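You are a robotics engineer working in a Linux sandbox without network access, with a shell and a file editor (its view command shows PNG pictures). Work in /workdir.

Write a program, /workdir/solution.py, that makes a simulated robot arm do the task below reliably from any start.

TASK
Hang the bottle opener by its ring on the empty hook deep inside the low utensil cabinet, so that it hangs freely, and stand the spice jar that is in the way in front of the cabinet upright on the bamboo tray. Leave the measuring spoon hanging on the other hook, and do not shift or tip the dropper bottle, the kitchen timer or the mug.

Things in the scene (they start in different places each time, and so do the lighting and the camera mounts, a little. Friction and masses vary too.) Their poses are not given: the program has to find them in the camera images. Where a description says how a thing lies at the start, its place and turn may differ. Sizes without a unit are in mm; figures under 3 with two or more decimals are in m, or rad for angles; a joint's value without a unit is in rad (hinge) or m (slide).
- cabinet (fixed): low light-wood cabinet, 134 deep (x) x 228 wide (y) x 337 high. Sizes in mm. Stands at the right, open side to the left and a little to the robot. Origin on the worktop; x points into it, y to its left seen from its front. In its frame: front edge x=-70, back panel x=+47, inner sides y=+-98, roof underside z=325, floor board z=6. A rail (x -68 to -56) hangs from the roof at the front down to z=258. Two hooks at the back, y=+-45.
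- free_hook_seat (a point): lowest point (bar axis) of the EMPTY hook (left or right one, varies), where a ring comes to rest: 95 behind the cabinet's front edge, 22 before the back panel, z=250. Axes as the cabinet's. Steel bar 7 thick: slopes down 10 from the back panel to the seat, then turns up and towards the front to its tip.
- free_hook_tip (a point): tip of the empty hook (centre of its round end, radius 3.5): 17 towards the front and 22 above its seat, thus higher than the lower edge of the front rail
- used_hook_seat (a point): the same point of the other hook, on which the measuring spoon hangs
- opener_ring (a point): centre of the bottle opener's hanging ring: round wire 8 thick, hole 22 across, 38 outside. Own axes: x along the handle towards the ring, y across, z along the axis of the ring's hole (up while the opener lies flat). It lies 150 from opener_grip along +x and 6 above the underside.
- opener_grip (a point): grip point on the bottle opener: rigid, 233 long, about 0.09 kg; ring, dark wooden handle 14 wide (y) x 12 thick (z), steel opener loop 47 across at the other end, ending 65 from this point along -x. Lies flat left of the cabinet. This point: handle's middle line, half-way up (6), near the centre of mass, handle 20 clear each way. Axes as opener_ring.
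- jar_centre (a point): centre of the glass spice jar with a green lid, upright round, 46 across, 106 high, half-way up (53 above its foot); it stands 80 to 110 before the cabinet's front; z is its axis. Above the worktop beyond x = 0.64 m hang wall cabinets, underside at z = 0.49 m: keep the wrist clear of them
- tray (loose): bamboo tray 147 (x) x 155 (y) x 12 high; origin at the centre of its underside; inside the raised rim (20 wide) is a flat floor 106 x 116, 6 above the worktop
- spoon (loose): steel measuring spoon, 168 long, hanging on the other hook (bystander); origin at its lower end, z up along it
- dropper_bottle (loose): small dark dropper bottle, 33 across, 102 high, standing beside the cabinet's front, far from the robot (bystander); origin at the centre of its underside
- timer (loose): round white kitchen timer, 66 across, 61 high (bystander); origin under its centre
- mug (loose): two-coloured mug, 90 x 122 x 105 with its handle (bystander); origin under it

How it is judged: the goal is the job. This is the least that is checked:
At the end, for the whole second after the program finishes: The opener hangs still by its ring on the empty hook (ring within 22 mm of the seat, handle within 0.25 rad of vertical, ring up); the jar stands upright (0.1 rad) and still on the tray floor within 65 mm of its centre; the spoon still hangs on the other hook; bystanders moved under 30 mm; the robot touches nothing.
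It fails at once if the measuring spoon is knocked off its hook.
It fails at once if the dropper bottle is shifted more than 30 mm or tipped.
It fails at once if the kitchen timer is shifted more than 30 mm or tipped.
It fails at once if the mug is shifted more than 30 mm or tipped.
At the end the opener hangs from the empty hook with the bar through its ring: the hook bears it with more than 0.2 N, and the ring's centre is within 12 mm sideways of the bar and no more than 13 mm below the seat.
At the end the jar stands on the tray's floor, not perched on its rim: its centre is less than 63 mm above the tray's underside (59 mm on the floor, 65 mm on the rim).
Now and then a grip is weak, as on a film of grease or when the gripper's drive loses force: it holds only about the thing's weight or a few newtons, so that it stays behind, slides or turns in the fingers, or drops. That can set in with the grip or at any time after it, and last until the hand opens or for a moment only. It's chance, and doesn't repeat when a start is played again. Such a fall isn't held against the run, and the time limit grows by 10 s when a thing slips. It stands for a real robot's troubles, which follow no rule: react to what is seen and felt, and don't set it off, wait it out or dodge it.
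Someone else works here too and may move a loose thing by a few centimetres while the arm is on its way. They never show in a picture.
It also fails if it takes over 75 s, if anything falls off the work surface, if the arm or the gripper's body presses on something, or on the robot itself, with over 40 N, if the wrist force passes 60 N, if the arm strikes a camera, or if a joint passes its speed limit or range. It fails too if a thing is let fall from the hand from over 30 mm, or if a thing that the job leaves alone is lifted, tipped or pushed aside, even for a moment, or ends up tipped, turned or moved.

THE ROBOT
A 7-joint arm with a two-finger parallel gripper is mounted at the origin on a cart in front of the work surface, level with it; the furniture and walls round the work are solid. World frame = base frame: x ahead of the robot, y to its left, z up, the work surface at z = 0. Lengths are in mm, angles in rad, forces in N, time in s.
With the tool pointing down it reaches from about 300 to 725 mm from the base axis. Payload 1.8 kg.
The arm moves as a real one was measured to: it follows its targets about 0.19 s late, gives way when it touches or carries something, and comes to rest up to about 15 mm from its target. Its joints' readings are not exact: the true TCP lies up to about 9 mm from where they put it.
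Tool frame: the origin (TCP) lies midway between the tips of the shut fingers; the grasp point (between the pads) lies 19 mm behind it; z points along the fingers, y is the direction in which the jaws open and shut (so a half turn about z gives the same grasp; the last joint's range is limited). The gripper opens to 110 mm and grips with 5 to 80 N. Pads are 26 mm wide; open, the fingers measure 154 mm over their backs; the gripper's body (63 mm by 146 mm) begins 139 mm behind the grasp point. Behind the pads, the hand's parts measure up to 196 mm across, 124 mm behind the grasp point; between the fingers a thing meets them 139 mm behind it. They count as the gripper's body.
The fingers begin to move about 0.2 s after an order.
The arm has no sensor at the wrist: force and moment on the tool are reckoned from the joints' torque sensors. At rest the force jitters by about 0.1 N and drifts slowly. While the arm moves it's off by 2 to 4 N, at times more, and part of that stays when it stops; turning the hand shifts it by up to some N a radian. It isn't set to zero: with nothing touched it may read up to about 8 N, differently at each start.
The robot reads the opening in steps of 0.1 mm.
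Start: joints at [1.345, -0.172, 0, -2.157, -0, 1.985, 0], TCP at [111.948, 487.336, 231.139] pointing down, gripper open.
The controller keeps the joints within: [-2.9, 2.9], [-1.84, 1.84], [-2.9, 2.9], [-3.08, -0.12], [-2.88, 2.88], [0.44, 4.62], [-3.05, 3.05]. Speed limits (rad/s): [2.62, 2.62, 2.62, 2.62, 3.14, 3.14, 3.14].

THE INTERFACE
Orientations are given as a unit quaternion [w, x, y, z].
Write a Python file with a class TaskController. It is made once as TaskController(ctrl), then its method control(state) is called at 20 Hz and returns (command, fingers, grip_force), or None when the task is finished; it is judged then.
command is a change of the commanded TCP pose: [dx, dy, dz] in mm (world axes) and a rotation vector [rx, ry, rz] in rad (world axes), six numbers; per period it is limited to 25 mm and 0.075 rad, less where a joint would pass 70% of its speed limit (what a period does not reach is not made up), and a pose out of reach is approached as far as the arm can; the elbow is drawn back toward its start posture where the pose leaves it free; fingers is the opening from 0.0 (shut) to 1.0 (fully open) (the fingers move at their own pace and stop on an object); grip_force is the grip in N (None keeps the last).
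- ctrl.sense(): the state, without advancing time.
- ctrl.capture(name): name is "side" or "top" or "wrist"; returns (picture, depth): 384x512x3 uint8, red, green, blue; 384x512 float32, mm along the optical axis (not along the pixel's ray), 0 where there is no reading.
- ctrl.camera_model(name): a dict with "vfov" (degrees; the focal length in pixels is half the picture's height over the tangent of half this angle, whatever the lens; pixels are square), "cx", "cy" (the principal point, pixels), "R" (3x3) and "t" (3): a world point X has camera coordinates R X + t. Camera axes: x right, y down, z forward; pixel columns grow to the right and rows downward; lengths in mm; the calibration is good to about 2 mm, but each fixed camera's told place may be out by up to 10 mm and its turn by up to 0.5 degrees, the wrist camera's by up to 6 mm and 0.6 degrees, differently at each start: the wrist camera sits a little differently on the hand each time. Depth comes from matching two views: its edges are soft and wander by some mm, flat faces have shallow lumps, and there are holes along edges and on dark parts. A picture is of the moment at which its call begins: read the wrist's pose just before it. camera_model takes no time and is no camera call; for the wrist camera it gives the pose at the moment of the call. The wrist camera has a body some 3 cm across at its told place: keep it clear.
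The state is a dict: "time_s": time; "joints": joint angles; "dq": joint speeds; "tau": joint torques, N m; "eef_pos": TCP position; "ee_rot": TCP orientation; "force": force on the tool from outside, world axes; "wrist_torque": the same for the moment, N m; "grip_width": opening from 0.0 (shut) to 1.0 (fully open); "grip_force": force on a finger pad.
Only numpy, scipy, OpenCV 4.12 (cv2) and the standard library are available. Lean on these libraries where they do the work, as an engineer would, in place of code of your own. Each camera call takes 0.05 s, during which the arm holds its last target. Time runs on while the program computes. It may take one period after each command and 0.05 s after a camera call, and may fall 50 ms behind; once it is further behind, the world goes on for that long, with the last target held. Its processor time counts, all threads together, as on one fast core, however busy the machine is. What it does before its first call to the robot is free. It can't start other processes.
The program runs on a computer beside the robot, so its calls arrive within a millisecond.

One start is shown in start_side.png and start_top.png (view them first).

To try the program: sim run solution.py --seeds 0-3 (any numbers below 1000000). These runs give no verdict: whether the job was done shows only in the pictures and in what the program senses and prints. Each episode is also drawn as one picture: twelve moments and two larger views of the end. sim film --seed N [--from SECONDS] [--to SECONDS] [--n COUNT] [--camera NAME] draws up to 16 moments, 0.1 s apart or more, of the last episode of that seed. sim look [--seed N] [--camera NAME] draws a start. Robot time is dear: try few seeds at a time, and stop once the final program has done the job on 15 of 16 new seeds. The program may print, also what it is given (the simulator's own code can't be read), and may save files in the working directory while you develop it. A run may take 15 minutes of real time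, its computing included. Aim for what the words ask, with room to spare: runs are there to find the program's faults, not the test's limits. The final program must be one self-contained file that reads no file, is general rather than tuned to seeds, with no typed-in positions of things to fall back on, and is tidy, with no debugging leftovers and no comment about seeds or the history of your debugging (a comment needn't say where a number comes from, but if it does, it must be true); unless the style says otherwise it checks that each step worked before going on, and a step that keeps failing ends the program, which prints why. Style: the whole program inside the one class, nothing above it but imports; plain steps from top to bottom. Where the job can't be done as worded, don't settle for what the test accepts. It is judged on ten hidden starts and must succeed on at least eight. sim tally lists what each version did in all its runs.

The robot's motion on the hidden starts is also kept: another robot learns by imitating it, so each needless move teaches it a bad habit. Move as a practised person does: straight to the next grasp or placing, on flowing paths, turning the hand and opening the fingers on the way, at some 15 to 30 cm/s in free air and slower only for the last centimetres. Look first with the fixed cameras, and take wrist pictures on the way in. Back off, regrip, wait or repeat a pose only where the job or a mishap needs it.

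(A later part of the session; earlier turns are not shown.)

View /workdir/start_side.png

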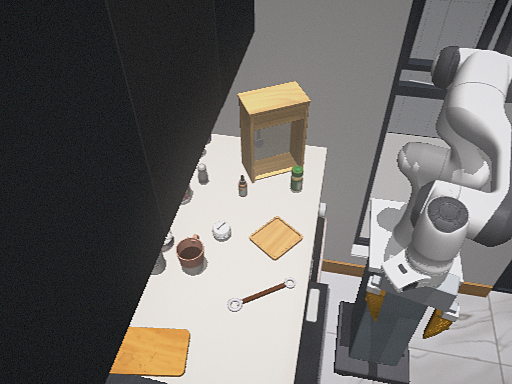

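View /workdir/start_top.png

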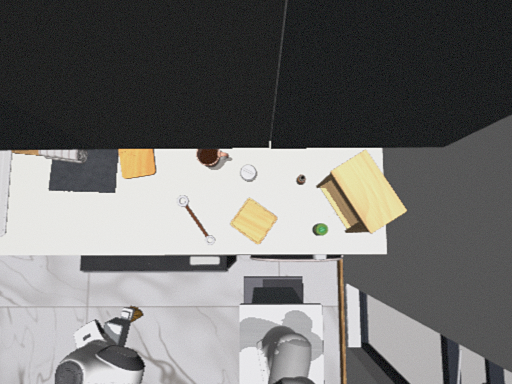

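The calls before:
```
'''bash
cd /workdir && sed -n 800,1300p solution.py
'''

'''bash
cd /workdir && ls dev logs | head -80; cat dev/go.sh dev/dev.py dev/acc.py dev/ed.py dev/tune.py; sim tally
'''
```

```text
        outside = np.maximum(np.maximum(self.BOXES[:, 0] - inside, inside - self.BOXES[:, 1]), 0)
        room = np.minimum(wall_cabinets, np.linalg.norm(outside, axis=-1).min(-1) - 8)
        for x, y, radius, top in obstacles:
            beside = np.hypot(points[..., 0] - x, points[..., 1] - y) - radius
            room = np.minimum(room, np.hypot(np.maximum(beside, 0), np.maximum(points[..., 2] - top, 0)) - 22)
        wrists = places - self.WRIST * turns.apply(self.UP)
        reach = np.linalg.norm(wrists[:, :2], axis=1)
        stretch = np.hypot(reach - 88, wrists[:, 2] - 333)
        return min((room - balls[:, 3]).min(), (690 - stretch.max()) / 2, (reach.min() - 300) / 2)

    # ------------------------------------------------------------------ seeing

    def look_due(self):
        return self.now > self.last_look + 0.28

    def look(self, name):
        """A picture as world points, heights above the worktop and colours relative to the worktop's."""
        self.sense()
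        self.last_look = self.now
        view = SimpleNamespace(place=self.place, turn=self.turn, width=self.width)
        model = self.ctrl.camera_model(name)
        picture, view.depth = self.ctrl.capture(name)
        focal = picture.shape[0] / 2 / np.tan(np.radians(model["vfov"]) / 2)
        lens = np.array([[focal, 0, model["cx"]], [0, focal, model["cy"]], [0, 0, 1]])
        if name not in self.rays:
            rows, columns = np.indices(view.depth.shape)
            pixels = np.dstack([columns, rows, np.ones_like(rows)])
            self.rays[name] = (pixels @ np.linalg.inv(lens).T).astype(np.float32)
        axes = np.array(model["R"])
        eye = -axes.T @ model["t"]
        view.near = name == "wrist"
        if view.near:
            eye -= view.turn.apply(self.mount_error)
        view.eye = eye
        view.projection = lens @ np.c_[axes, -axes @ eye]
        view.points = cv2.transform(self.rays[name] * view.depth[..., None], np.c_[axes.T, eye])
        view.valid = view.depth > 0
        tone = cv2.LUT(picture, self.log_table)
        view.light = tone[..., 1]
        view.red, view.yellow = tone[..., 0] - tone[..., 1], tone[..., 1] - tone[..., 2]

        sample = np.s_[::5, ::5]
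        points, red, yellow = view.points[sample], view.red[sample], view.yellow[sample]
        top = view.valid[sample] & (np.abs(points[..., 2]) < 30) & (points[..., 0] > 340) & (np.abs(yellow) < 0.25)
        view.plane = np.zeros(3)
        if top.sum() > 60:
            terms, z = np.c_[points[top][:, :2], np.ones(top.sum())], points[top][:, 2]
            view.plane[2] = np.median(z)
            for _ in range(4):
                misfit = np.abs(z - terms @ view.plane)
                close = misfit <= 2.5 * np.median(misfit)
                view.plane = np.linalg.lstsq(terms[close], z[close], rcond=None)[0]
            view.red -= np.median(red[top][close])
            view.yellow -= np.median(yellow[top][close])
        view.height = cv2.transform(view.points, np.array([[-view.plane[0], -view.plane[1], 1, -view.plane[2]]]))
        if view.near:
            to_tool = view.turn.inv()
            view.local = cv2.transform(view.points, np.c_[to_tool.as_matrix(), -to_tool.apply(view.place)])
        self.sense()
        return view

    @staticmethod
    def ground(view, place):
        """The point of the worktop under a place."""
        return np.r_[place[:2], view.plane @ (place[0], place[1], 1) if view.near else 0]

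    def flatten(self, view, image, centre, height, size, step, yaw=0.0):
        """An image laid out on a level plane, and the map from its pixels (column, row, 1) to the world."""
        along, across = step * self.heading(yaw), step * self.heading(yaw + np.pi / 2)
        columns, rows = int(size[0] / step) | 1, int(size[1] / step) | 1
        corner = np.r_[centre[:2], 0] - columns // 2 * along - rows // 2 * across
        to_world = np.c_[along, across, corner]
        to_world[2] = view.plane[:2] @ to_world[:2] + (0, 0, view.plane[2] + height)
        warp = view.projection @ np.vstack([to_world, (0, 0, 1)])
        flat = cv2.warpPerspective(image.astype(np.float32), warp, (columns, rows),
                                   flags=cv2.WARP_INVERSE_MAP | cv2.INTER_LINEAR)
        return flat, to_world

    @staticmethod
    def blobs(mask, least):
        """Masks of the connected patches of at least so many pixels, largest first."""
        _, labels, stats, _ = cv2.connectedComponentsWithStats(mask.astype(np.uint8))
        areas = stats[1:, cv2.CC_STAT_AREA]
        return [labels == index + 1 for index in np.argsort(-areas) if areas[index] >= least]

    @staticmethod
    def grown(mask, pixels):
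        return cv2.dilate(mask.astype(np.uint8), np.ones((2 * pixels + 1,) * 2, np.uint8)) > 0

    @staticmethod
    def on_worktop(view):
        x, y = view.points[..., 0], view.points[..., 1]
        return view.valid & (x > 280) & (x < 780) & (np.abs(y - 150) < 650) & (view.height > -20)

    @staticmethod
    def fit(misfit, start, scale):
        return least_squares(misfit, start, loss="cauchy", f_scale=scale, max_nfev=12, ftol=1e-4)

    def in_cabinet(self, points):
        return (points - self.cabinet.place) @ self.cabinet.turn.as_matrix()

    def find_cabinet(self, view):
        """By its roof; the far end may be hidden by the wall cabinets, so the near corner counts."""
        roofs = self.blobs(self.on_worktop(view) & (np.abs(view.height - 337) < 20) & (view.yellow > 0.15), 1000)
        if not roofs:
            return None
        middle = view.points[roofs[0]].mean(0)
        flat, to_world = self.flatten(view, self.grown(roofs[0], 1) & (view.yellow > 0.15), middle, 337, (340, 340), 2)
        corners = cv2.boxPoints(cv2.minAreaRect(cv2.findNonZero((flat > 0.5).astype(np.uint8))))
        corners = np.c_[corners, np.ones(4)] @ to_world.T
        inward = min(corners - np.roll(corners, 1, 0), key=lambda edge: np.linalg.norm(edge) + 0.1 * edge[1])
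        turn = Rotation.from_euler("z", np.arctan2(inward[1], inward[0]))
        corners = turn.inv().apply(corners)
        place = turn.apply((corners[:, 0].mean() + 3, corners[:, 1].min() + 114, 0))
        return SimpleNamespace(place=place, turn=turn, fitted=False)

    def find_spoon_side(self, view):
        """+1 if the spoon stands out from the back panel on the left, -1 if on the right."""
        x, y, _ = self.in_cabinet(view.points[view.valid]).T
        z = view.height[view.valid]
        front = (np.abs(x + 50) < 50) & (np.abs(y) < 160) & (np.abs(z - 310) < 40)
        if front.sum() < 100:
            raise RuntimeError("the side camera does not see the cabinet")
        y = y - np.percentile(y[front], (2, 98)).mean()
        inside = (np.abs(x - 35) < 55) & (np.abs(y) < 68) & (np.abs(z - 115) < 45)
        yellow = view.yellow[view.valid][inside]
        spoon = (x[inside] < np.median(x[inside]) - 8) * np.where(yellow < np.median(yellow) - 0.02, 1, 0.3)
        left, right = spoon[y[inside] > 15].sum(), spoon[y[inside] < -15].sum()
        self.dbg = left, right
        return 1 if left > right else -1

    def find_bystanders(self, view):
        """Things that stand on the worktop, but for the jar, as columns (x, y, radius, top)."""
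        x, y, _ = np.moveaxis(self.in_cabinet(view.points), -1, 0)
        standing = self.on_worktop(view) & (view.height > 30) & ~self.grown(view.valid & (view.height > 160), 2)
        standing &= (x < -80) | ((np.abs(y) > 124) & (x < 0))
        columns = []
        for blob in self.blobs(standing, 15):
            centre, radius = cv2.minEnclosingCircle(view.points[blob][:, :2].copy())
            if radius < 90 and np.linalg.norm(self.jar.centre[:2] - centre) > 30:
                columns.append(np.array([*centre, radius, view.height[blob].max() + 10]))
        return columns

    def find_mount_error(self, view):
        """How far from their true place in the tool frame the wrist camera sees the open fingers."""
        x, y, z = view.local[view.valid & (view.depth < 260)].T
        pads = (np.abs(np.abs(y) - 55) < 10) & (np.abs(z + 30) < 22) & (np.abs(x) < 7)
        dy = (np.median(y[pads & (y > 0)]) + np.median(y[pads & (y < 0)])) / 2
        out = np.abs(y - dy)
        dx = np.median(x[(np.abs(out - 67) < 6) & (np.abs(z + 55) < 15) & (x > 0)]) - 12.3
        dz = np.median(z[(np.abs(out - 61) < 3) & (np.abs(z + 124) < 15) & (np.abs(x - dx) < 6)]) + 125
        return np.nan_to_num((dx, dy, dz))

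    def spot_jar(self, view):
        """Rough place of the jar, by its green lid."""
        lids = self.blobs(self.on_worktop(view) & (view.red < -0.2) & (view.height < 160), 20)
        if not lids:
            return None
        place, top = np.median(view.points[lids[0]], 0), np.median(view.height[lids[0]])
        return SimpleNamespace(centre=np.r_[place[:2], max(top - self.JAR_HALF, self.JAR_RADIUS)], axis=self.UP)

    def find_tray(self, view, last=None):
        """Lays the tray's outline over the wood-coloured part of the worktop; hidden parts do not count."""
        seen = view.valid & (np.abs(view.height - 4) < 18)
        votes = np.where(view.yellow > 0.2, 1, -1) * seen
        if last is None:
            centre, size, yaws = (520, 200), (520, 1100), np.arange(0, np.pi / 2, 0.1)
        else:
            centre, size, yaws = last.centre, (320, 320), last.yaw + np.arange(-0.4, 0.41, 0.1)
        step = 3.5
        flat, to_world = self.flatten(view, votes, centre, 10, size, step)
        y, x = step * (np.indices((69, 69)) - 34)
        best = None
        for yaw in yaws:
            out = np.maximum(np.abs(x * np.cos(yaw) + y * np.sin(yaw)), np.abs(y * np.cos(yaw) - x * np.sin(yaw)))
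            outline = (np.clip((75.5 - out) / step, -1, 1) * (out < 92)).astype(np.float32)
            _, score, _, (column, row) = cv2.minMaxLoc(cv2.matchTemplate(flat, outline, cv2.TM_CCORR))
            if best is None or score > best[0]:
                best = score, np.abs(outline * flat[row:row + 69, column:column + 69]).sum(), column, row, yaw
        score, votes_cast, column, row, yaw = best
        self.dbg = score, score / max(votes_cast, 1)
        if score < 900 or score < 0.7 * votes_cast:
            return None
        return SimpleNamespace(centre=self.ground(view, to_world @ (column + 34, row + 34, 1)), yaw=yaw)

    def find_opener(self, view, last=None):
        """The lying opener, by its red-brown handle and the steel circles at its ends; the smaller is the ring."""
        low = (view.height > -20) & (view.height < 45) & ~self.hand_in(view)
        centre, size = ((530, 150), (500, 1100)) if last is None else (last.centre - 95 * last.axis, (330, 330))
        flat, to_world = self.flatten(view, (view.red - 0.4 * view.yellow) * low, centre, 10, size, 2.5)
        ridge = cv2.morphologyEx(cv2.blur(flat, (3, 3)), cv2.MORPH_TOPHAT, np.ones((11, 11), np.uint8))
        handle, strongest = None, 0.07
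        for blob in self.blobs(ridge > 0.4 * np.sort(ridge, None)[-100], 60):
            width, length = np.sort(cv2.minAreaRect(cv2.findNonZero(blob.astype(np.uint8)))[1]) * 2.5
            if (60 if view.near else 125) < length < 175 and width < 30 and ridge[blob].mean() > strongest:
                handle, strongest, play = blob, ridge[blob].mean(), 8 + max(153 - length, 0) // 2
        if handle is None:
            return None
        dx, dy, column, row = cv2.fitLine(cv2.findNonZero(handle.astype(np.uint8)), cv2.DIST_L2, 0, 0.01, 0.01).ravel()
        middle, yaw = to_world @ (column, row, 1), np.arctan2(dy, dx)

        def strip(image):
            return self.flatten(view, image, middle, 7, (260 + 2 * play, 66), 1, yaw)

        height, to_world = strip(view.height * (low & view.valid))
        bluish = np.clip(-strip(view.yellow * low)[0] / 0.1, 0, 1)
        kernel = np.ones((17, 17), np.uint8)
        if view.near:
            flat = 0.3 * bluish + np.clip(cv2.morphologyEx(height, cv2.MORPH_TOPHAT, kernel) / 7, 0, 1)
        else:
            flat = bluish + np.clip(cv2.morphologyEx(strip(view.light)[0], cv2.MORPH_BLACKHAT, kernel) / 0.4, 0, 0.5)
        y, x = np.mgrid[-30:31, -130:131]
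        options = []
        for sign in (1, -1):
            off = np.minimum(np.abs(np.hypot(x - sign * 93, y) - 15), np.abs(np.hypot(x + sign * 98.5, y) - 19.5)) / 4.5
            circles = (1 - off ** 2) * np.exp(-off ** 2 / 2) * (np.hypot(np.maximum(np.abs(x) - 78, 0), y) > 10)
            _, score, _, (column, row) = cv2.minMaxLoc(cv2.matchTemplate(flat, circles.astype(np.float32), cv2.TM_CCORR))
            axis = sign * self.heading(yaw)
            score *= 1.1 if last is not None and axis @ last.axis > 0 else 1
            options.append((score, axis, to_world @ (column + 130 + sign * 93, row + 30, 1)))
        score, axis, ring = max(options, key=lambda option: option[0])
        self.dbg = [round(o[0]) for o in options]
        if view.near and score < 150:
            return None
        column, row = np.linalg.solve(to_world[:2, :2], (ring - self.RING_TO_HOLD * axis - to_world[:, 2])[:2])
        top = np.percentile(cv2.getRectSubPix(height, (21, 7), (column, row)), 75)
        raised = top - 12 if view.near and top > 15 else 0
        return SimpleNamespace(centre=self.ground(view, ring) + (6 + raised) * self.UP, axis=axis)

    def hand_in(self, view):
        """Pixels that show the fingers or the hand."""
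        if not view.near:
            return ~self.on_worktop(view)
        x, y, z = cv2.split(view.local)
        fingers = (np.abs(x) < 18) & (np.abs(y) > view.width / 2 - 1.5) & (z < 1) & (np.abs(y) < view.width / 2 + 8 - z / 2)
        return self.grown(view.valid & (fingers | (view.depth < 110)), 4)

    @staticmethod
    def firm(view, step=10):
        """Pixels whose depth is not smeared across an edge."""
        kernel = np.ones((3, 3), np.uint8)
        nearest = cv2.erode(np.where(view.valid, view.depth, np.float32(1e4)), kernel)
        return view.valid & (cv2.dilate(view.depth, kernel) - nearest < step)

    def find_jar(self, view):
        """Fits the jar's cylinder, standing or lying, to the wrist picture; its axis points to the lid."""
        def misfit(values):
            tilted = axis + values[3:] @ across / 50
            tilted /= np.linalg.norm(tilted)
            offset = points - values[:3]
            along = offset @ tilted
            radial = np.linalg.norm(offset - np.outer(along, tilted), axis=1) - self.JAR_RADIUS
            return np.r_[np.maximum(radial, np.abs(along) - self.JAR_HALF), 0.2 * values[3:]]

        solid = self.on_worktop(view) & (view.height > 15) & self.firm(view, 6) & ~self.hand_in(view)
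        green = solid & (view.red < -0.25)
        patches = self.blobs(green, 150)
        if not patches:
            return None
        lid = view.points[patches[0]].astype(float)
        points = view.points[solid]
        points = points[np.linalg.norm(points - lid.mean(0), axis=1) < 100]
        standing = np.percentile(view.height[patches[0]], 90) > 70
        if standing:
            points = points[np.linalg.norm((points - lid.mean(0))[:, :2], axis=1) < 55]
            axis = self.UP
            centre = lid[lid[:, 2] > np.percentile(lid[:, 2], 90) - 6].mean(0) - self.JAR_HALF * axis
        else:
            axis = np.r_[np.linalg.eigh(np.cov(points[:, :2].T))[1][:, 1], 0]
            axis *= np.sign((lid.mean(0) - points.mean(0)) @ axis)
            centre = points.mean(0) - 15 * self.UP
        points = points[::len(points) // 350 + 1].astype(float)
        across = np.linalg.svd([axis])[2][1:]
        result = self.fit(misfit, np.r_[centre, 0, 0], 1.5)
        if np.mean(np.abs(result.fun) < 2.5) < 0.7:
            return None
        axis = axis + result.x[3:] @ across / 50
        return SimpleNamespace(centre=result.x[:3], axis=axis / np.linalg.norm(axis))

    def find_held_opener(self, view):
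        """The ring's centre and the handle's direction in the tool frame. Where the rail hides
        the ring, it is taken to be as far along the handle as before."""
        x, y, _ = cv2.split(view.local)
        near = self.firm(view, 6) & (np.abs(y) < 26) & (x > 8) & (view.depth < 270) & ~self.hand_in(view)
        inward, _, high = self.in_cabinet(view.points[near]).T
        near[near] = (np.abs(inward + 67) > 15) | (high < 250)
        points, brown = view.local[near].astype(float), (view.red - 0.4 * view.yellow)[near]
        handle = points[(np.abs(points[:, 1]) < 4) & (brown > 0.15) & (np.linalg.norm(points, axis=1) < 110)]
        if len(handle) < 40:
            return None
        dx, dz, x, z = cv2.fitLine(handle[:, ::2].astype(np.float32), cv2.DIST_HUBER, 0, 0.01, 0.01).ravel()
        axis = np.array([dx, 0, dz], float) * np.sign(dx)
        normal = np.cross(axis, (0, 1, 0))
        origin = np.array([x, 0, z]) + 6 * normal
        origin -= (origin @ axis) * axis
        if np.linalg.norm(origin) > 45:
            return None
        along, across, depth = ((points - origin) @ np.c_[axis, (0, 1, 0), normal]).T
        steel = (np.abs(depth + 2) < 6) & (brown < 0.1) & (along > 20) & (along < 190)
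        ring = (self.held.centre @ self.held.axis, self.held.centre[1])
        sides = steel & (np.abs(across) > 10) & (np.abs(across) < 21)
        if sides.sum() > 80:
            start = np.median(along[sides])
            wire = steel & (np.hypot(along - start, across) < 28)
            result = self.fit(lambda c: np.hypot(along[wire] - c[0], across[wire] - c[1]) - 15, (start + 3, 0), 3)
            if np.mean(np.abs(result.fun) < 4.5) > 0.8 and abs(result.x[1]) < 6:
                ring = result.x
        shaft = ring[0] * axis + (0, ring[1], 0)
        return SimpleNamespace(centre=origin + shaft, axis=shaft / np.linalg.norm(shaft))

    def find_hanging_opener(self, view):
        """The handle's slopes (inward, sideways) from the vertical, if it hangs under the empty hook."""
        brown = view.valid & (view.red - 0.4 * view.yellow > 0.2) & ~self.hand_in(view)
        points = self.in_cabinet(view.points[brown]) - (self.AT_REST[0], self.hook_y, 0)
        points = points[(np.abs(points[:, :2]) < (24, 32)).all(1) & (points[:, 2] > 70) & (points[:, 2] < 240)]
        if len(points) < 100 or np.percentile(points[:, 2], 98) < 205:
            return None
        slopes, foot = np.polyfit(points[:, 2], points[:, :2], 1)
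        return slopes if np.abs(slopes).max() < 0.25 and np.abs(foot + 220 * slopes).max() < 15 else None

    def refit_cabinet(self, view):
        """Fits the cabinet's inner faces, its rail and the worktop to a wrist picture.
        What the picture does not show, such as the height when the floor is out of view, stays as it was."""
        if np.linalg.norm(view.eye[:2] - self.cabinet.place[:2]) > 600:
            return
        grid = cv2.blur(view.points, (3, 3))[2::4, 2::4]
        usable = ~self.grown(~self.firm(view, 14), 1) & ~self.hand_in(view)
        normals = np.cross(grid[2:, 1:-1] - grid[:-2, 1:-1], grid[1:-1, 2:] - grid[1:-1, :-2])
        usable = usable[2::4, 2::4][1:-1, 1:-1]
        points, normals = grid[1:-1, 1:-1][usable].astype(float), normals[usable]
        normals /= np.linalg.norm(normals, axis=1, keepdims=True) + 1e-9
        close = (np.abs(self.in_cabinet(points)[:, :2] + (80, 0)) < 210).all(1)
        points, normals = points[close], normals[close]
        place, turn = self.cabinet.place, self.cabinet.turn
        for gate in (16, 6, 2.5) if self.cabinet.fitted else (42, 20, 8, 4, 2.5):
            local, facing = (points - place) @ turn.as_matrix(), normals @ turn.as_matrix()
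            terms, gaps, counts = [], [], []
            for axis, side, level, low, high in self.FACES:
                on = (side * facing[:, axis] > 0.85) & (np.abs(local[:, axis] - level) < gate)
                face = local[on]
                face = face[np.all((face > low) & (face < high), axis=1)]
                face = face if len(face) >= 30 else face[:0]
                weight, unit = 1 / np.sqrt(len(face) + 150), np.eye(3)[axis]
                terms.append(weight * np.c_[np.tile(unit, (len(face), 1)), np.cross(face, unit)])
                gaps.append(weight * (face[:, axis] - level))
                counts.append(len(face))
            terms.append(np.diag(np.repeat((0.2, 10), 3)))
            step = np.linalg.lstsq(np.vstack(terms), np.concatenate(gaps + [np.zeros(6)]), rcond=None)[0]
            place, turn = place + turn.apply(step[:3]), turn * Rotation.from_rotvec(step[3:])
        self.dbg = counts
        fitted = self.cabinet.fitted or np.reshape(counts, (3, 2)).sum(1).min() >= 90
        self.cabinet = SimpleNamespace(place=place, turn=turn, fitted=fitted)

    def refit_bystanders(self, view):
        """Shifts each bystander's column until it covers what the wrist camera sees of it."""
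        sample = np.s_[::3, ::3]
        standing = (self.firm(view, 8) & ~self.hand_in(view) & (view.height > 35) & (view.height < 110))[sample]
        points = view.points[sample][standing]
        inward, across, _ = self.in_cabinet(points).T
        others = (np.linalg.norm((points - self.jar.centre)[:, :2], axis=1) > 60) & ((inward < -85) | (np.abs(across) > 128))
        points = points[others & (view.red[sample][standing] > -0.25), :2]
        for column in self.bystanders:
            own = points[np.linalg.norm(points - column[:2], axis=1) < column[2] + 35]
            for _ in range(4 if len(own) > 40 else 0):
                distance = np.linalg.norm(own - column[:2], axis=1)
                far = distance >= np.percentile(distance, 90)
                column[:2] += (own[far] - column[:2]).mean(0) * max(1 - (column[2] + 3) / distance[far].mean(), 0)

    def glance(self):
        """A wrist picture on the way, which also keeps the surroundings up to date."""
        view = self.look("wrist")
        self.refit_cabinet(view)
        self.refit_bystanders(view)
        return view
```

```text
dev:
a.png
acc.py
b.png
d.png
dev.py
ed.py
ex1.py
go.sh
grab.py
kin.py
last.txt
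lg.py
mock.py
off.py
p1.py
p10.py
p11.py
p12.py
p13.py
p14.py
p15.py
p16.py
p2.py
p3.py
p4.py
p5.py
p6.py
p7.py
p8.py
p9.py
patch1.py
patch2.py
patch3.py
run.sh
runs.txt
side.png
tail.py
top.png
tune.py
v.py

logs:
16941664.pkl
16942072.pkl
16990173.pkl
16990458.pkl
17468801.pkl
17468833.pkl
17995899.pkl
17996055.pkl
17996055.pkl+
17996123.pkl
17996123.pkl+
17996242.pkl
17996242.pkl+
17996242.pkl++
18500038.pkl
18500038.pkl+
18500050.pkl
18500050.pkl+
18500808.pkl
18500808.pkl+
18500948.pkl
18500948.pkl+
ex1.pkl
cd /workdir; bash dev/run.sh $1 > dev/last.txt; grep -v -E "DBG jar.* 40$|DBG ring.* g60 w1[01]|opener change|drawn, pic|printed:" dev/last.txt | sed 's/(forces smoothed.*limit)//' | cut -c1-220; python3 dev/acc.py $(grep LOG dev/last.txt | awk '{print $2}')
from collections import deque
from itertools import product
from types import SimpleNamespace

import cv2
import numpy as np
from scipy.optimize import least_squares
from scipy.spatial.transform import Rotation


class TaskController:
    """Stands the spice jar on the tray, then hangs the bottle opener on the empty hook.

    The steps are generators: each `yield` lets one control period pass. A step returns nothing
    if it worked, and otherwise a few words on the trouble.
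    A pose is nine numbers: the place of a pivot point, the hand's yaw, roll and lean, and the
    pivot's place in the tool frame. Yaw is the heading of the hand's camera side; a positive
    lean swings the fingers that way. Lengths are in mm, angles in rad.
    """

    PERIOD = 0.05
    LAG = 0.21
    RAMP = 0.45
    FAST, SLOW, CREEP = 270.0, 140.0, 45.0
    TRIES = 5
    WRIST = 348.0
    UP = np.array([0.0, 0.0, 1.0])

    JAR_RADIUS, JAR_HALF = 23.0, 53.0
    JAR_CARRY_HEIGHT = 36.0
    TRAY_FLOOR = 6.0
    RING_TO_HOLD = 120.0
    RING_TO_END = 215.0
    SWING_RATE = 7.5  # rad/s, of the hanging opener as a pendulum
    HOOK_Y = 45.0
    # The ring's centre in the cabinet's frame (x, z) on its way onto the hook.
    IN_FRONT, PAST_RAIL, BEFORE_TIP = (-150, 226), (-32, 226), (-14, 282)
    OVER_TIP, DOWN_THE_BAR, OVER_SEAT, AT_REST = (8, 269), (18, 256), (25, 251), (26.5, 243.5)
    # Cabinet faces: axis, side it faces, place, and the box of the part of it that is fitted.
    FACES = (
        (0, -1, 47, (-90, -88, 16), (90, 88, 235)),
        (0, -1, -68, (-105, -88, 268), (90, 88, 315)),
        (1, -1, 98, (-55, -130, 16), (37, 130, 245)),
        (1, 1, -98, (-55, -130, 16), (37, 130, 245)),
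        (2, 1, 6, (-55, -88, -30), (37, 88, 40)),
        (2, 1, 0, (-250, -200, -30), (-85, 200, 30)),
    )
    # The cabinet as solid boxes: two sides, back, roof, rail.
    BOXES = np.array([
        [(-70, 98, 0), (64, 114, 337)], [(-70, -114, 0), (64, -98, 337)],
        [(47, -114, 0), (64, 114, 337)], [(-70, -114, 325), (64, 114, 337)],
        [(-68, -98, 258), (-56, 98, 325)]], float)

    def __init__(self, ctrl):
        self.ctrl = ctrl
        self.log_table = np.log(np.arange(256, dtype=np.float32) + 4)
        self.rays = {}
        self.mount_error = np.zeros(3)
        self.opening, self.grip = 110.0, 40.0
        self.sense()
        self.sent_place, self.sent_turn = self.place, self.turn
        self.goal = np.r_[self.place, self.angles_of(self.turn), 0, 0, 0]
        self.strokes = []
        self.trail = deque([np.r_[self.now, self.goal]], maxlen=10)
        self.trim = np.zeros(6)
        self.last_error = self.now - self.PERIOD, np.zeros(6)
        self.trimming = True
        self.last_look = 0.0
        self.jar_upset = None
        self.steps = self.job()

    def control(self, state):
        self.sense()
        try:
            next(self.steps)
        except StopIteration:
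            return None
        except RuntimeError as reason:
            self.report(f"giving up: {reason}")
            return None
        return self.servo(), self.opening / 110, self.grip

    # ------------------------------------------------------------------ the job

    def job(self):
        self.survey()
        yield from self.retry("stand the jar on the tray", self.move_jar, self.seek_jar)
        yield from self.retry("hang the opener", self.move_opener, self.seek_opener)
        if self.jar_upset:
            self.report(self.jar_upset)
            yield from self.seek_jar()
            yield from self.retry("stand the jar on the tray again", self.move_jar, self.seek_jar)
        self.report("the jar stands on the tray and the opener hangs on its hook")

    def move_jar(self):
        return (yield from self.grasp_jar()) or (yield from self.carry_jar()) or (yield from self.leave_jar())

    def move_opener(self):
        trouble = yield from self.grasp_opener()
        if trouble:
            return trouble
        trouble = (yield from self.bring_opener()) or (yield from self.hook_ring())
        if trouble and not self.hand_empty():
            self.report(trouble)
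            yield from self.lay_opener_down()
            return "the opener has to be taken anew"
        return trouble or (yield from self.leave_opener())

    def retry(self, what, attempt, recover):
        """Repeats an attempt until it reports no trouble."""
        for left in reversed(range(self.TRIES)):
            trouble = yield from attempt()
            if not trouble:
                return
            if not left:
                raise RuntimeError(f"could not {what}: {trouble}")
            self.report(trouble)
            yield from recover()

    def report(self, text):
        print(f"{self.now:.1f} s: {text}")

    def survey(self):
        """Finds everything with the fixed cameras, and the wrist camera's seat on the hand."""
        top = self.look("top")
        self.cabinet = self.find_cabinet(top)
        self.jar = self.spot_jar(top)
        self.tray = self.find_tray(top)
        self.opener = self.find_opener(top)
        for name in ("cabinet", "jar", "tray", "opener"):
            if getattr(self, name) is None:
                raise RuntimeError(f"the {name} is not to be seen")
        self.bystanders = self.find_bystanders(top)
        self.hook_y = -self.HOOK_Y * self.find_spoon_side(self.look("side"))
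        self.mount_error = self.find_mount_error(self.look("wrist"))

    # ------------------------------------------------------------------ the jar

    def jar_grasps(self):
        """Grasp poses, the best first: from above, leaning away from the cabinet, if the jar stands;
        slanting over the lid, so that it can be stood up, if it lies."""
        if self.jar.axis[2] > 0.7:
            outward = self.cabinet.turn.as_euler("ZXY")[0] + np.pi
            yaw = outward if self.place[2] > 200 else self.goal[3]
            ways = product((-0.12, -0.28), (yaw, outward, outward + 0.3, outward + 0.6, outward - 0.3))
            return [self.pose(self.jar.centre + 20 * self.jar.axis, yaw, lean, (0, 0, -25)) for lean, yaw in ways]
        bearing = self.bearing(self.jar.centre)
        ways = [(self.wrapped(self.bearing(side * self.jar.axis), bearing), -side * slant)
                for slant in (0.75, 0.5, 1.0, 0.3) for side in (1, -1)]
        return [self.pose(self.jar.centre + 8 * self.jar.axis, yaw, lean, (0, 0, -14))
                for yaw, lean in ways if abs(yaw - bearing) < 2.4]

    def grasp_jar(self):
        def route(grasp):
            if self.between_fingers(self.jar) and self.jar.axis[2] > 0.7:
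                return [(grasp, self.SLOW)]
            hover = self.backed(grasp, 105)
            return self.way_to(hover) + [(grasp, self.SLOW)]

        def track():
            jar = self.find_jar(self.glance()) if self.look_due() else None
            if jar is not None:
                shift, self.jar = jar.centre - self.jar.centre, jar
                self.steer(self.moved(self.goal, shift))
                if descending and np.linalg.norm(shift) > 14:
                    return "the jar is not where it was"

        self.opening, planned, descending = 84, self.jar.centre, False
        grasp, = yield from self.clearest(route, product(self.jar_grasps()), self.bystanders)
        approach = route(grasp)[:-1]
        if approach:
            self.launch(*approach)
            yield from self.follow(-0.5)
            yield from self.follow(0, track)
        descent = self.moved(grasp, self.jar.centre - planned), self.SLOW
        if np.linalg.norm(self.jar.centre - planned) > 25 and self.room_along([descent], self.bystanders, ()) < -5:
            return "the jar needs another grasp where it is now"
        self.launch(descent)
        yield from self.follow(0.25 - self.strokes[-1][1], track)
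        descending = True
        trouble = (yield from self.follow(0.1, track)) or (yield from self.follow(self.RAMP))
        if trouble:
            self.halt()
            return trouble
        return (yield from self.close(40, 2 * self.JAR_RADIUS, "jar"))

    def upright(self, place, yaw):
        """Pose that has the held jar upright with its foot at a place."""
        centre, axis = self.held.centre, self.held.axis
        return self.pose(place, yaw, np.arctan2(axis[0], -axis[2]), centre - self.JAR_HALF * axis)

    def carry_jar(self):
        """Carries the jar low to the middle of the tray, already turning the hand for the opener."""
        def track():
            if self.width < 20:
                return "the jar has dropped"
            if not self.look_due():
                return None
            view = self.look("wrist")
            self.refit_bystanders(view)
            jar = self.find_jar(view)
            if jar is not None:
                held, self.jar = self.to_hand(jar, view), jar
                self.report(f"DBG jar {held.centre.round(1)} {held.axis.round(2)} {self.pinch:.0f}")
                if np.linalg.norm(held.centre - grasped.centre) > 12 or held.axis @ grasped.axis < np.cos(0.3):
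                    return "the jar has slipped"
                if np.linalg.norm(held.centre - self.held.centre) > 2.5:
                    self.held = held
                    self.steer(self.upright(self.goal[:3], self.goal[3]))
            tray = self.find_tray(view, self.tray)
            if tray is not None:
                shift, self.tray = tray.centre - self.tray.centre, tray
                if on_the_way:
                    self.steer(self.moved(self.goal, shift))

        def route(height, yaw):
            over_tray = self.upright(self.tray.centre + self.JAR_CARRY_HEIGHT * self.UP, yaw)
            if not height:
                return [(over_tray, 240)]
            return [(self.moved(pose, height * self.UP), 240) for pose in (self.goal, over_tray)] + [(over_tray, 240)]

        view = self.look("wrist")
        self.jar = self.find_jar(view) or self.jar
        self.held = grasped = self.to_hand(self.jar, view)
        foot = self.jar.centre - self.JAR_HALF * self.jar.axis
        lifted = self.upright(self.ground(view, foot) + self.JAR_CARRY_HEIGHT * self.UP, self.goal[3])
        self.launch((lifted, self.SLOW))
        on_the_way = False
        trouble = yield from self.follow(0.35, track)

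        if not trouble:
            most = 0.3 + 1.3 * np.linalg.norm(self.tray.centre - foot) / 240
            turn = np.clip(self.opener_yaw() - self.goal[3], -most, most)
            yaws = [self.goal[3] + share * turn for share in (1, 0.6, 0.3, 0)]
            yaws += [self.bearing(self.tray.centre) + side for side in (0, 1.2, -1.2, 2.2, -2.2)]
            load = [(*(self.held.centre + along * self.held.axis), 25) for along in (-32, 0, 32)]
            way = yield from self.clearest(route, product((0, 90), yaws), self.bystanders, load)
            self.launch(*route(*way))
            on_the_way = True
            trouble = yield from self.follow(0.15, track)
        if not trouble:
            self.launch((self.upright(self.tray.centre + (self.TRAY_FLOOR - 1) * self.UP, self.goal[3]), 80))
            trouble = (yield from self.follow(0.1, track)) or (yield from self.follow(self.RAMP + 0.05))
        if trouble:
            yield from self.set_jar_down()
        return trouble

    def set_jar_down(self):
        """After a slip: stands the jar where it is, if it is still in the hand, and lets go."""
        self.halt()
        yield from self.wait(0.3)
        view = self.look("wrist")
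        jar = self.find_jar(view)
        if self.width > 20 and jar is not None:
            self.held = self.to_hand(jar, view)
            foot = jar.centre - self.JAR_HALF * jar.axis
            on_tray = np.linalg.norm((foot - self.tray.centre)[:2]) < 90
            self.launch((self.upright(self.ground(view, foot) + (8 if on_tray else 1) * self.UP, self.goal[3]), 80))
            yield from self.follow(self.RAMP + 0.05)
        yield from self.release(84)

    def leave_jar(self):
        yield from self.release(76)
        self.launch((self.moved(self.backed(self.goal, 60), 38 * self.UP), self.FAST))
        yield from self.follow(0)
        view = self.look("wrist")
        self.jar = self.find_jar(view) or self.jar
        return self.check_jar(view)

    def check_jar(self, view):
        self.tray = self.find_tray(view, self.tray) or self.tray
        off_centre = np.linalg.norm((self.jar.centre - self.tray.centre)[:2])
        height = (self.jar.centre - self.ground(view, self.jar.centre))[2]
        self.report(f"DBG placed {off_centre:.1f} {height:.1f} {self.jar.axis.round(2)}")
        if off_centre > 40 or not 55 < height < 62 or self.jar.axis[2] < np.cos(0.09):
            return "the jar does not stand on the tray's floor"

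    def seek_jar(self):
        """Finds the jar again, once it is at rest."""
        for step_back in (False, True):
            if step_back:
                yield from self.step_back()
            last = None
            for _ in range(12):
                jar = self.find_jar(self.look("wrist"))
                if jar is None and step_back:
                    jar = self.spot_jar(self.look("top")) or self.spot_jar(self.look("side"))
                if jar is None:
                    break
                if last is not None and np.linalg.norm(jar.centre - last.centre) < 2.5:
                    self.jar = jar
                    return
                last = jar
                yield from self.wait(0.15)
        raise RuntimeError("the jar is lost")

    # ------------------------------------------------------------------ the opener

    def opener_hold(self):
        return self.opener.centre - self.RING_TO_HOLD * self.opener.axis

    def opener_yaw(self):
        """Yaw that has the ring on the camera's side, as nearly as the last joint's range allows."""
        bearing = self.bearing(self.opener_hold())
        return np.clip(self.wrapped(self.bearing(self.opener.axis), bearing - 0.04), bearing - 2.92, bearing + 2.85)

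    def opener_grasp(self, lean):
        """Pose on the handle with the fingertips' lower corners down on the worktop."""
< truncated lines 376-1060 >
...gth = np.sort(cv2.minAreaRect(cv2.findNonZero(blob.astype(np.uint8)))[1]) * 2.5
            if (60 if view.near else 125) < length < 175 and width < 30 and ridge[blob].mean() > strongest:
                handle, strongest, play = blob, ridge[blob].mean(), 8 + max(153 - length, 0) // 2
        if handle is None:
            return None
        dx, dy, column, row = cv2.fitLine(cv2.findNonZero(handle.astype(np.uint8)), cv2.DIST_L2, 0, 0.01, 0.01).ravel()
        middle, yaw = to_world @ (column, row, 1), np.arctan2(dy, dx)

        def strip(image):
            return self.flatten(view, image, middle, 7, (260 + 2 * play, 66), 1, yaw)

        height, to_world = strip(view.height * (low & view.valid))
        bluish = np.clip(-strip(view.yellow * low)[0] / 0.1, 0, 1)
        kernel = np.ones((17, 17), np.uint8)
        if view.near:
            flat = 0.3 * bluish + np.clip(cv2.morphologyEx(height, cv2.MORPH_TOPHAT, kernel) / 7, 0, 1)
        else:
            flat = bluish + np.clip(cv2.morphologyEx(strip(view.light)[0], cv2.MORPH_BLACKHAT, kernel) / 0.4, 0, 0.5)
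        y, x = np.mgrid[-30:31, -130:131]
        options = []
        for sign in (1, -1):
            off = np.minimum(np.abs(np.hypot(x - sign * 93, y) - 15), np.abs(np.hypot(x + sign * 98.5, y) - 19.5)) / 4.5
            circles = (1 - off ** 2) * np.exp(-off ** 2 / 2) * (np.hypot(np.maximum(np.abs(x) - 78, 0), y) > 10)
            _, score, _, (column, row) = cv2.minMaxLoc(cv2.matchTemplate(flat, circles.astype(np.float32), cv2.TM_CCORR))
            axis = sign * self.heading(yaw)
            score *= 1.1 if last is not None and axis @ last.axis > 0 else 1
            options.append((score, axis, to_world @ (column + 130 + sign * 93, row + 30, 1)))
        score, axis, ring = max(options, key=lambda option: option[0])
        self.dbg = [round(o[0]) for o in options]
        if view.near and score < 150:
            return None
        column, row = np.linalg.solve(to_world[:2, :2], (ring - self.RING_TO_HOLD * axis - to_world[:, 2])[:2])
        top = np.percentile(cv2.getRectSubPix(height, (21, 7), (column, row)), 75)
        raised = top - 12 if view.near and top > 15 else 0
        return SimpleNamespace(centre=self.ground(view, ring) + (6 + raised) * self.UP, axis=axis)

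    def hand_in(self, view):
        """Pixels that show the fingers or the hand."""
        if not view.near:
            return ~self.on_worktop(view)
        x, y, z = cv2.split(view.local)
        fingers = (np.abs(x) < 18) & (np.abs(y) > view.width / 2 - 1.5) & (z < 1) & (np.abs(y) < view.width / 2 + 8 - z / 2)
        return self.grown(view.valid & (fingers | (view.depth < 110)), 4)

    @staticmethod
    def firm(view, step=10):
        """Pixels whose depth is not smeared across an edge."""
        kernel = np.ones((3, 3), np.uint8)
        nearest = cv2.erode(np.where(view.valid, view.depth, np.float32(1e4)), kernel)
        return view.valid & (cv2.dilate(view.depth, kernel) - nearest < step)

    def find_jar(self, view):
        """Fits the jar's cylinder, standing or lying, to the wrist picture; its axis points to the lid."""
        def misfit(values):
            tilted = axis + values[3:] @ across / 50
            tilted /= np.linalg.norm(tilted)
            offset = points - values[:3]
            along = offset @ tilted
            radial = np.linalg.norm(offset - np.outer(along, tilted), axis=1) - self.JAR_RADIUS
            return np.r_[np.maximum(radial, np.abs(along) - self.JAR_HALF), 0.2 * values[3:]]

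        solid = self.on_worktop(view) & (view.height > 15) & self.firm(view, 6) & ~self.hand_in(view)
        green = solid & (view.red < -0.25)
        patches = self.blobs(green, 150)
        if not patches:
            return None
        lid = view.points[patches[0]].astype(float)
        points = view.points[solid]
        points = points[np.linalg.norm(points - lid.mean(0), axis=1) < 100]
        standing = np.percentile(view.height[patches[0]], 90) > 70
        if standing:
            points = points[np.linalg.norm((points - lid.mean(0))[:, :2], axis=1) < 55]
            axis = self.UP
            centre = lid[lid[:, 2] > np.percentile(lid[:, 2], 90) - 6].mean(0) - self.JAR_HALF * axis
        else:
            axis = np.r_[np.linalg.eigh(np.cov(points[:, :2].T))[1][:, 1], 0]
            axis *= np.sign((lid.mean(0) - points.mean(0)) @ axis)
            centre = points.mean(0) - 15 * self.UP
        points = points[::len(points) // 350 + 1].astype(float)
        across = np.linalg.svd([axis])[2][1:]
        result = self.fit(misfit, np.r_[centre, 0, 0], 1.5)
        if np.mean(np.abs(result.fun) < 2.5) < 0.7:
            return None
        axis = axis + result.x[3:] @ across / 50
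        return SimpleNamespace(centre=result.x[:3], axis=axis / np.linalg.norm(axis))

    def find_held_opener(self, view):
        """The ring's centre and the handle's direction in the tool frame. Where the rail hides
        the ring, it is taken to be as far along the handle as before."""
        x, y, _ = cv2.split(view.local)
        near = self.firm(view, 6) & (np.abs(y) < 26) & (x > 8) & (view.depth < 270) & ~self.hand_in(view)
        inward, _, high = self.in_cabinet(view.points[near]).T
        near[near] = (np.abs(inward + 67) > 15) | (high < 250)
        points, brown = view.local[near].astype(float), (view.red - 0.4 * view.yellow)[near]
        handle = points[(np.abs(points[:, 1]) < 4) & (brown > 0.15) & (np.linalg.norm(points, axis=1) < 110)]
        if len(handle) < 40:
            return None
        dx, dz, x, z = cv2.fitLine(handle[:, ::2].astype(np.float32), cv2.DIST_HUBER, 0, 0.01, 0.01).ravel()
        axis = np.array([dx, 0, dz], float) * np.sign(dx)
        normal = np.cross(axis, (0, 1, 0))
        origin = np.array([x, 0, z]) + 6 * normal
        origin -= (origin @ axis) * axis
        if np.linalg.norm(origin) > 45:
            return None
        along, across, depth = ((points - origin) @ np.c_[axis, (0, 1, 0), normal]).T
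        steel = (np.abs(depth + 2) < 6) & (brown < 0.1) & (along > 20) & (along < 190)
        ring = (self.held.centre @ self.held.axis, self.held.centre[1])
        sides = steel & (np.abs(across) > 10) & (np.abs(across) < 21)
        if sides.sum() > 80:
            start = np.median(along[sides])
            wire = steel & (np.hypot(along - start, across) < 28)
            result = self.fit(lambda c: np.hypot(along[wire] - c[0], across[wire] - c[1]) - 15, (start + 3, 0), 3)
            if np.mean(np.abs(result.fun) < 4.5) > 0.8 and abs(result.x[1]) < 6:
                ring = result.x
        shaft = ring[0] * axis + (0, ring[1], 0)
        return SimpleNamespace(centre=origin + shaft, axis=shaft / np.linalg.norm(shaft))

    def find_hanging_opener(self, view):
        """The handle's slopes (inward, sideways) from the vertical, if it hangs under the empty hook."""
        brown = view.valid & (view.red - 0.4 * view.yellow > 0.2) & ~self.hand_in(view)
        points = self.in_cabinet(view.points[brown]) - (self.AT_REST[0], self.hook_y, 0)
        points = points[(np.abs(points[:, :2]) < (24, 32)).all(1) & (points[:, 2] > 70) & (points[:, 2] < 240)]
        if len(points) < 100 or np.percentile(points[:, 2], 98) < 205:
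            return None
        slopes, foot = np.polyfit(points[:, 2], points[:, :2], 1)
        return slopes if np.abs(slopes).max() < 0.25 and np.abs(foot + 220 * slopes).max() < 15 else None

    def refit_cabinet(self, view):
        """Fits the cabinet's inner faces, its rail and the worktop to a wrist picture.
        What the picture does not show, such as the height when the floor is out of view, stays as it was."""
        if np.linalg.norm(view.eye[:2] - self.cabinet.place[:2]) > 600:
            return
        grid = cv2.blur(view.points, (3, 3))[2::4, 2::4]
        usable = ~self.grown(~self.firm(view, 14), 1) & ~self.hand_in(view)
        normals = np.cross(grid[2:, 1:-1] - grid[:-2, 1:-1], grid[1:-1, 2:] - grid[1:-1, :-2])
        usable = usable[2::4, 2::4][1:-1, 1:-1]
        points, normals = grid[1:-1, 1:-1][usable].astype(float), normals[usable]
        normals /= np.linalg.norm(normals, axis=1, keepdims=True) + 1e-9
        close = (np.abs(self.in_cabinet(points)[:, :2] + (80, 0)) < 210).all(1)
        points, normals = points[close], normals[close]
        place, turn = self.cabinet.place, self.cabinet.turn
        for gate in (16, 6, 2.5) if self.cabinet.fitted else (42, 20, 8, 4, 2.5):
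            local, facing = (points - place) @ turn.as_matrix(), normals @ turn.as_matrix()
            terms, gaps, counts = [], [], []
            for axis, side, level, low, high in self.FACES:
                on = (side * facing[:, axis] > 0.85) & (np.abs(local[:, axis] - level) < gate)
                face = local[on]
                face = face[np.all((face > low) & (face < high), axis=1)]
                face = face if len(face) >= 30 else face[:0]
                weight, unit = 1 / np.sqrt(len(face) + 150), np.eye(3)[axis]
                terms.append(weight * np.c_[np.tile(unit, (len(face), 1)), np.cross(face, unit)])
                gaps.append(weight * (face[:, axis] - level))
                counts.append(len(face))
            terms.append(np.diag(np.repeat((0.2, 10), 3)))
            step = np.linalg.lstsq(np.vstack(terms), np.concatenate(gaps + [np.zeros(6)]), rcond=None)[0]
            place, turn = place + turn.apply(step[:3]), turn * Rotation.from_rotvec(step[3:])
        self.dbg = counts
        fitted = self.cabinet.fitted or np.reshape(counts, (3, 2)).sum(1).min() >= 90
        self.cabinet = SimpleNamespace(place=place, turn=turn, fitted=fitted)

    def refit_bystanders(self, view):
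        """Shifts each bystander's column until it covers what the wrist camera sees of it."""
        sample = np.s_[::3, ::3]
        standing = (self.firm(view, 8) & ~self.hand_in(view) & (view.height > 35) & (view.height < 110))[sample]
        points = view.points[sample][standing]
        inward, across, _ = self.in_cabinet(points).T
        others = (np.linalg.norm((points - self.jar.centre)[:, :2], axis=1) > 60) & ((inward < -85) | (np.abs(across) > 128))
        points = points[others & (view.red[sample][standing] > -0.25), :2]
        for column in self.bystanders:
            own = points[np.linalg.norm(points - column[:2], axis=1) < column[2] + 35]
            for _ in range(4 if len(own) > 40 else 0):
                distance = np.linalg.norm(own - column[:2], axis=1)
                far = distance >= np.percentile(distance, 90)
                column[:2] += (own[far] - column[:2]).mean(0) * max(1 - (column[2] + 3) / distance[far].mean(), 0)

    def glance(self):
        """A wrist picture on the way, which also keeps the surroundings up to date."""
        view = self.look("wrist")
        self.refit_cabinet(view)
        self.refit_bystanders(view)
        return view


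import pickle, time
_Base = TaskController
class _Tap:
    def __init__(s, c, f): s.c, s.f = c, f
    def roll(s):
        if s.f.tell() > 5e7: s.f.close(); s.f = open(s.f.name + '+', 'wb')
    def sense(s): return s.c.sense()
    def camera_model(s, n):
        s.st = s.c.sense(); s.m = s.c.camera_model(n); return s.m
    def capture(s, n):
        r = s.c.capture(n); s.roll(); pickle.dump(('pic', n, s.st, s.m, r[0], (r[1]*16).clip(0,65535).astype('u2')), s.f, protocol=5); return r
class TaskController(_Base):
    def __init__(s, ctrl):
        name = '%d' % (int(time.time() * 1000) % 10**8); print('LOG', name)
        s._f = open('/workdir/logs/%s.pkl' % name, 'wb')
        super().__init__(_Tap(ctrl, s._f))
    def control(s, st):
        r = super().control(st)
        pickle.dump(('st', s.ctrl.sense(), r, s.reference(s.now - s.LAG, s.goal, s.strokes), s.trim.copy(),
                     {k: getattr(s, k, None) for k in ('cabinet', 'jar', 'tray', 'opener', 'held', 'hook_y', 'mount_error', 'bystanders')}), s.ctrl.f)
        s.ctrl.f.flush()
        return r
import sys;sys.path.insert(0,'dev')
from lg import *
for n in sys.argv[1:]:
    S,P=load(n);c=TaskController(Fake({'st':S[0][0]}));o=[]
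    for st,r,ref,trim,k in S:
        if k['held'] is not None and k['held'].centre[0]>60 and st['grip_force']>1:
            c.cabinet=k['cabinet'];o.append(np.r_[st['time_s'],c.in_cabinet(st['eef_pos']+R.from_quat(st['ee_rot'],scalar_first=True).apply(k['held'].centre))-[0,k['hook_y'],0]])
    o=np.array(o)
    print(n,' '.join('%.1fs(%d %.0f %.0f)'%tuple(o[np.argmax(o[:,1]>x)]) for x in(-150,-80,-60,-20,-10,-4,2,8,14,20)),o[-1].round(1))
s=open('/workdir/solution.py').read()
def rep(a,b):
    global s
    assert s.count(a)==1,(s.count(a),a)
    s=s.replace(a,b);open('/workdir/solution.py','w').write(s)
def span(a,b,new):
    global s
    i=s.index(a);j=s.index(b,i);s=s[:i]+new+s[j:];open('/workdir/solution.py','w').write(s)
import numpy as np,itertools
G=np.array(list(itertools.product((0,.5,1,1.5),(0,.05,.1,.15,.2),(2,3,4.5,6))));kp,kd,ki=G.T
def sim(a,b,d,f):
    dt=.005;x=np.zeros(len(G));v=x*0;I=x*0;pe=x*0;U=[x*0]*int(d/dt+1);u=x*0;E=[];T=np.arange(0,7,dt)
    vel=np.interp(T,[0,.4,1,1.4,2,2.4,3.4,3.8,4.4,4.8],[0,40,40,0,0,-20,-20,15,15,0]);ref=np.cumsum(vel)*dt;last=0
    for i,t in enumerate(T):
        if i%10==0 and (i//10)%6!=5:
            e=np.interp(t-.21,T,ref)-x;I=I+ki*.05*e;u=np.interp(t+.05,T,ref)+I+kp*e+kd*(e-pe)/max(t-last,.05);pe=e;last=t;E.append(e)
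        U.append(u);F=U.pop(0)-x-a*v;vn=v+dt*F/b;v=np.sign(vn)*np.maximum(abs(vn)-dt*f/b,0);x=x+dt*v
    E=np.array(E);return abs(E).max(0),E.std(0),abs(E[-20:]).max(0)
R=np.array([sim(*p) for p in((.14,.011,.04,4),(.12,.018,.05,4),(.17,.02,.05,4),(.18,.006,.03,4),(.13,.012,.07,4),(.14,.014,.05,1))])
sc=R[:,1].mean(0)
for i in list(np.argsort(sc)[:10])+[np.flatnonzero((kp==.5)&(kd==0)&(ki==3))[0]]:print(G[i],R[:,0,i].round(1),R[:,1,i].round(1),R[:,2,i].round(1))
version 1, dev/grab.py: 8 runs, on seeds 0-7; peak wrist force 0 N, highest fall 0 mm, largest shift of a thing to be left alone 0 mm
version 2, dev/ex1.py: 1 runs, on seeds 0; peak wrist force 2 N, highest fall 0 mm, largest shift of a thing to be left alone 0 mm
version 3, dev/grab.py: 24 runs, on seeds 8-31; peak wrist force 0 N, highest fall 0 mm, largest shift of a thing to be left alone 0 mm
version 4, dev/dev.py: 2 runs, on seeds 0,5; peak wrist force 41 N, highest fall 0 mm, largest shift of a thing to be left alone 0 mm
version 5, dev/dev.py: 2 runs, on seeds 0,5; peak wrist force 2 N, highest fall 0 mm, largest shift of a thing to be left alone 0 mm
version 6, dev/dev.py: 2 runs, on seeds 0,5; peak wrist force 7 N, highest fall 98 mm, largest shift of a thing to be left alone 0 mm
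version 7, dev/dev.py: 4 runs, on seeds 1-4; peak wrist force 8 N, highest fall 0 mm, largest shift of a thing to be left alone 0 mm
version 8, dev/dev.py: 4 runs, on seeds 4-7; peak wrist force 15 N, highest fall 1 mm, largest shift of a thing to be left alone 0 mm
The program as it stands hasn't run.
```

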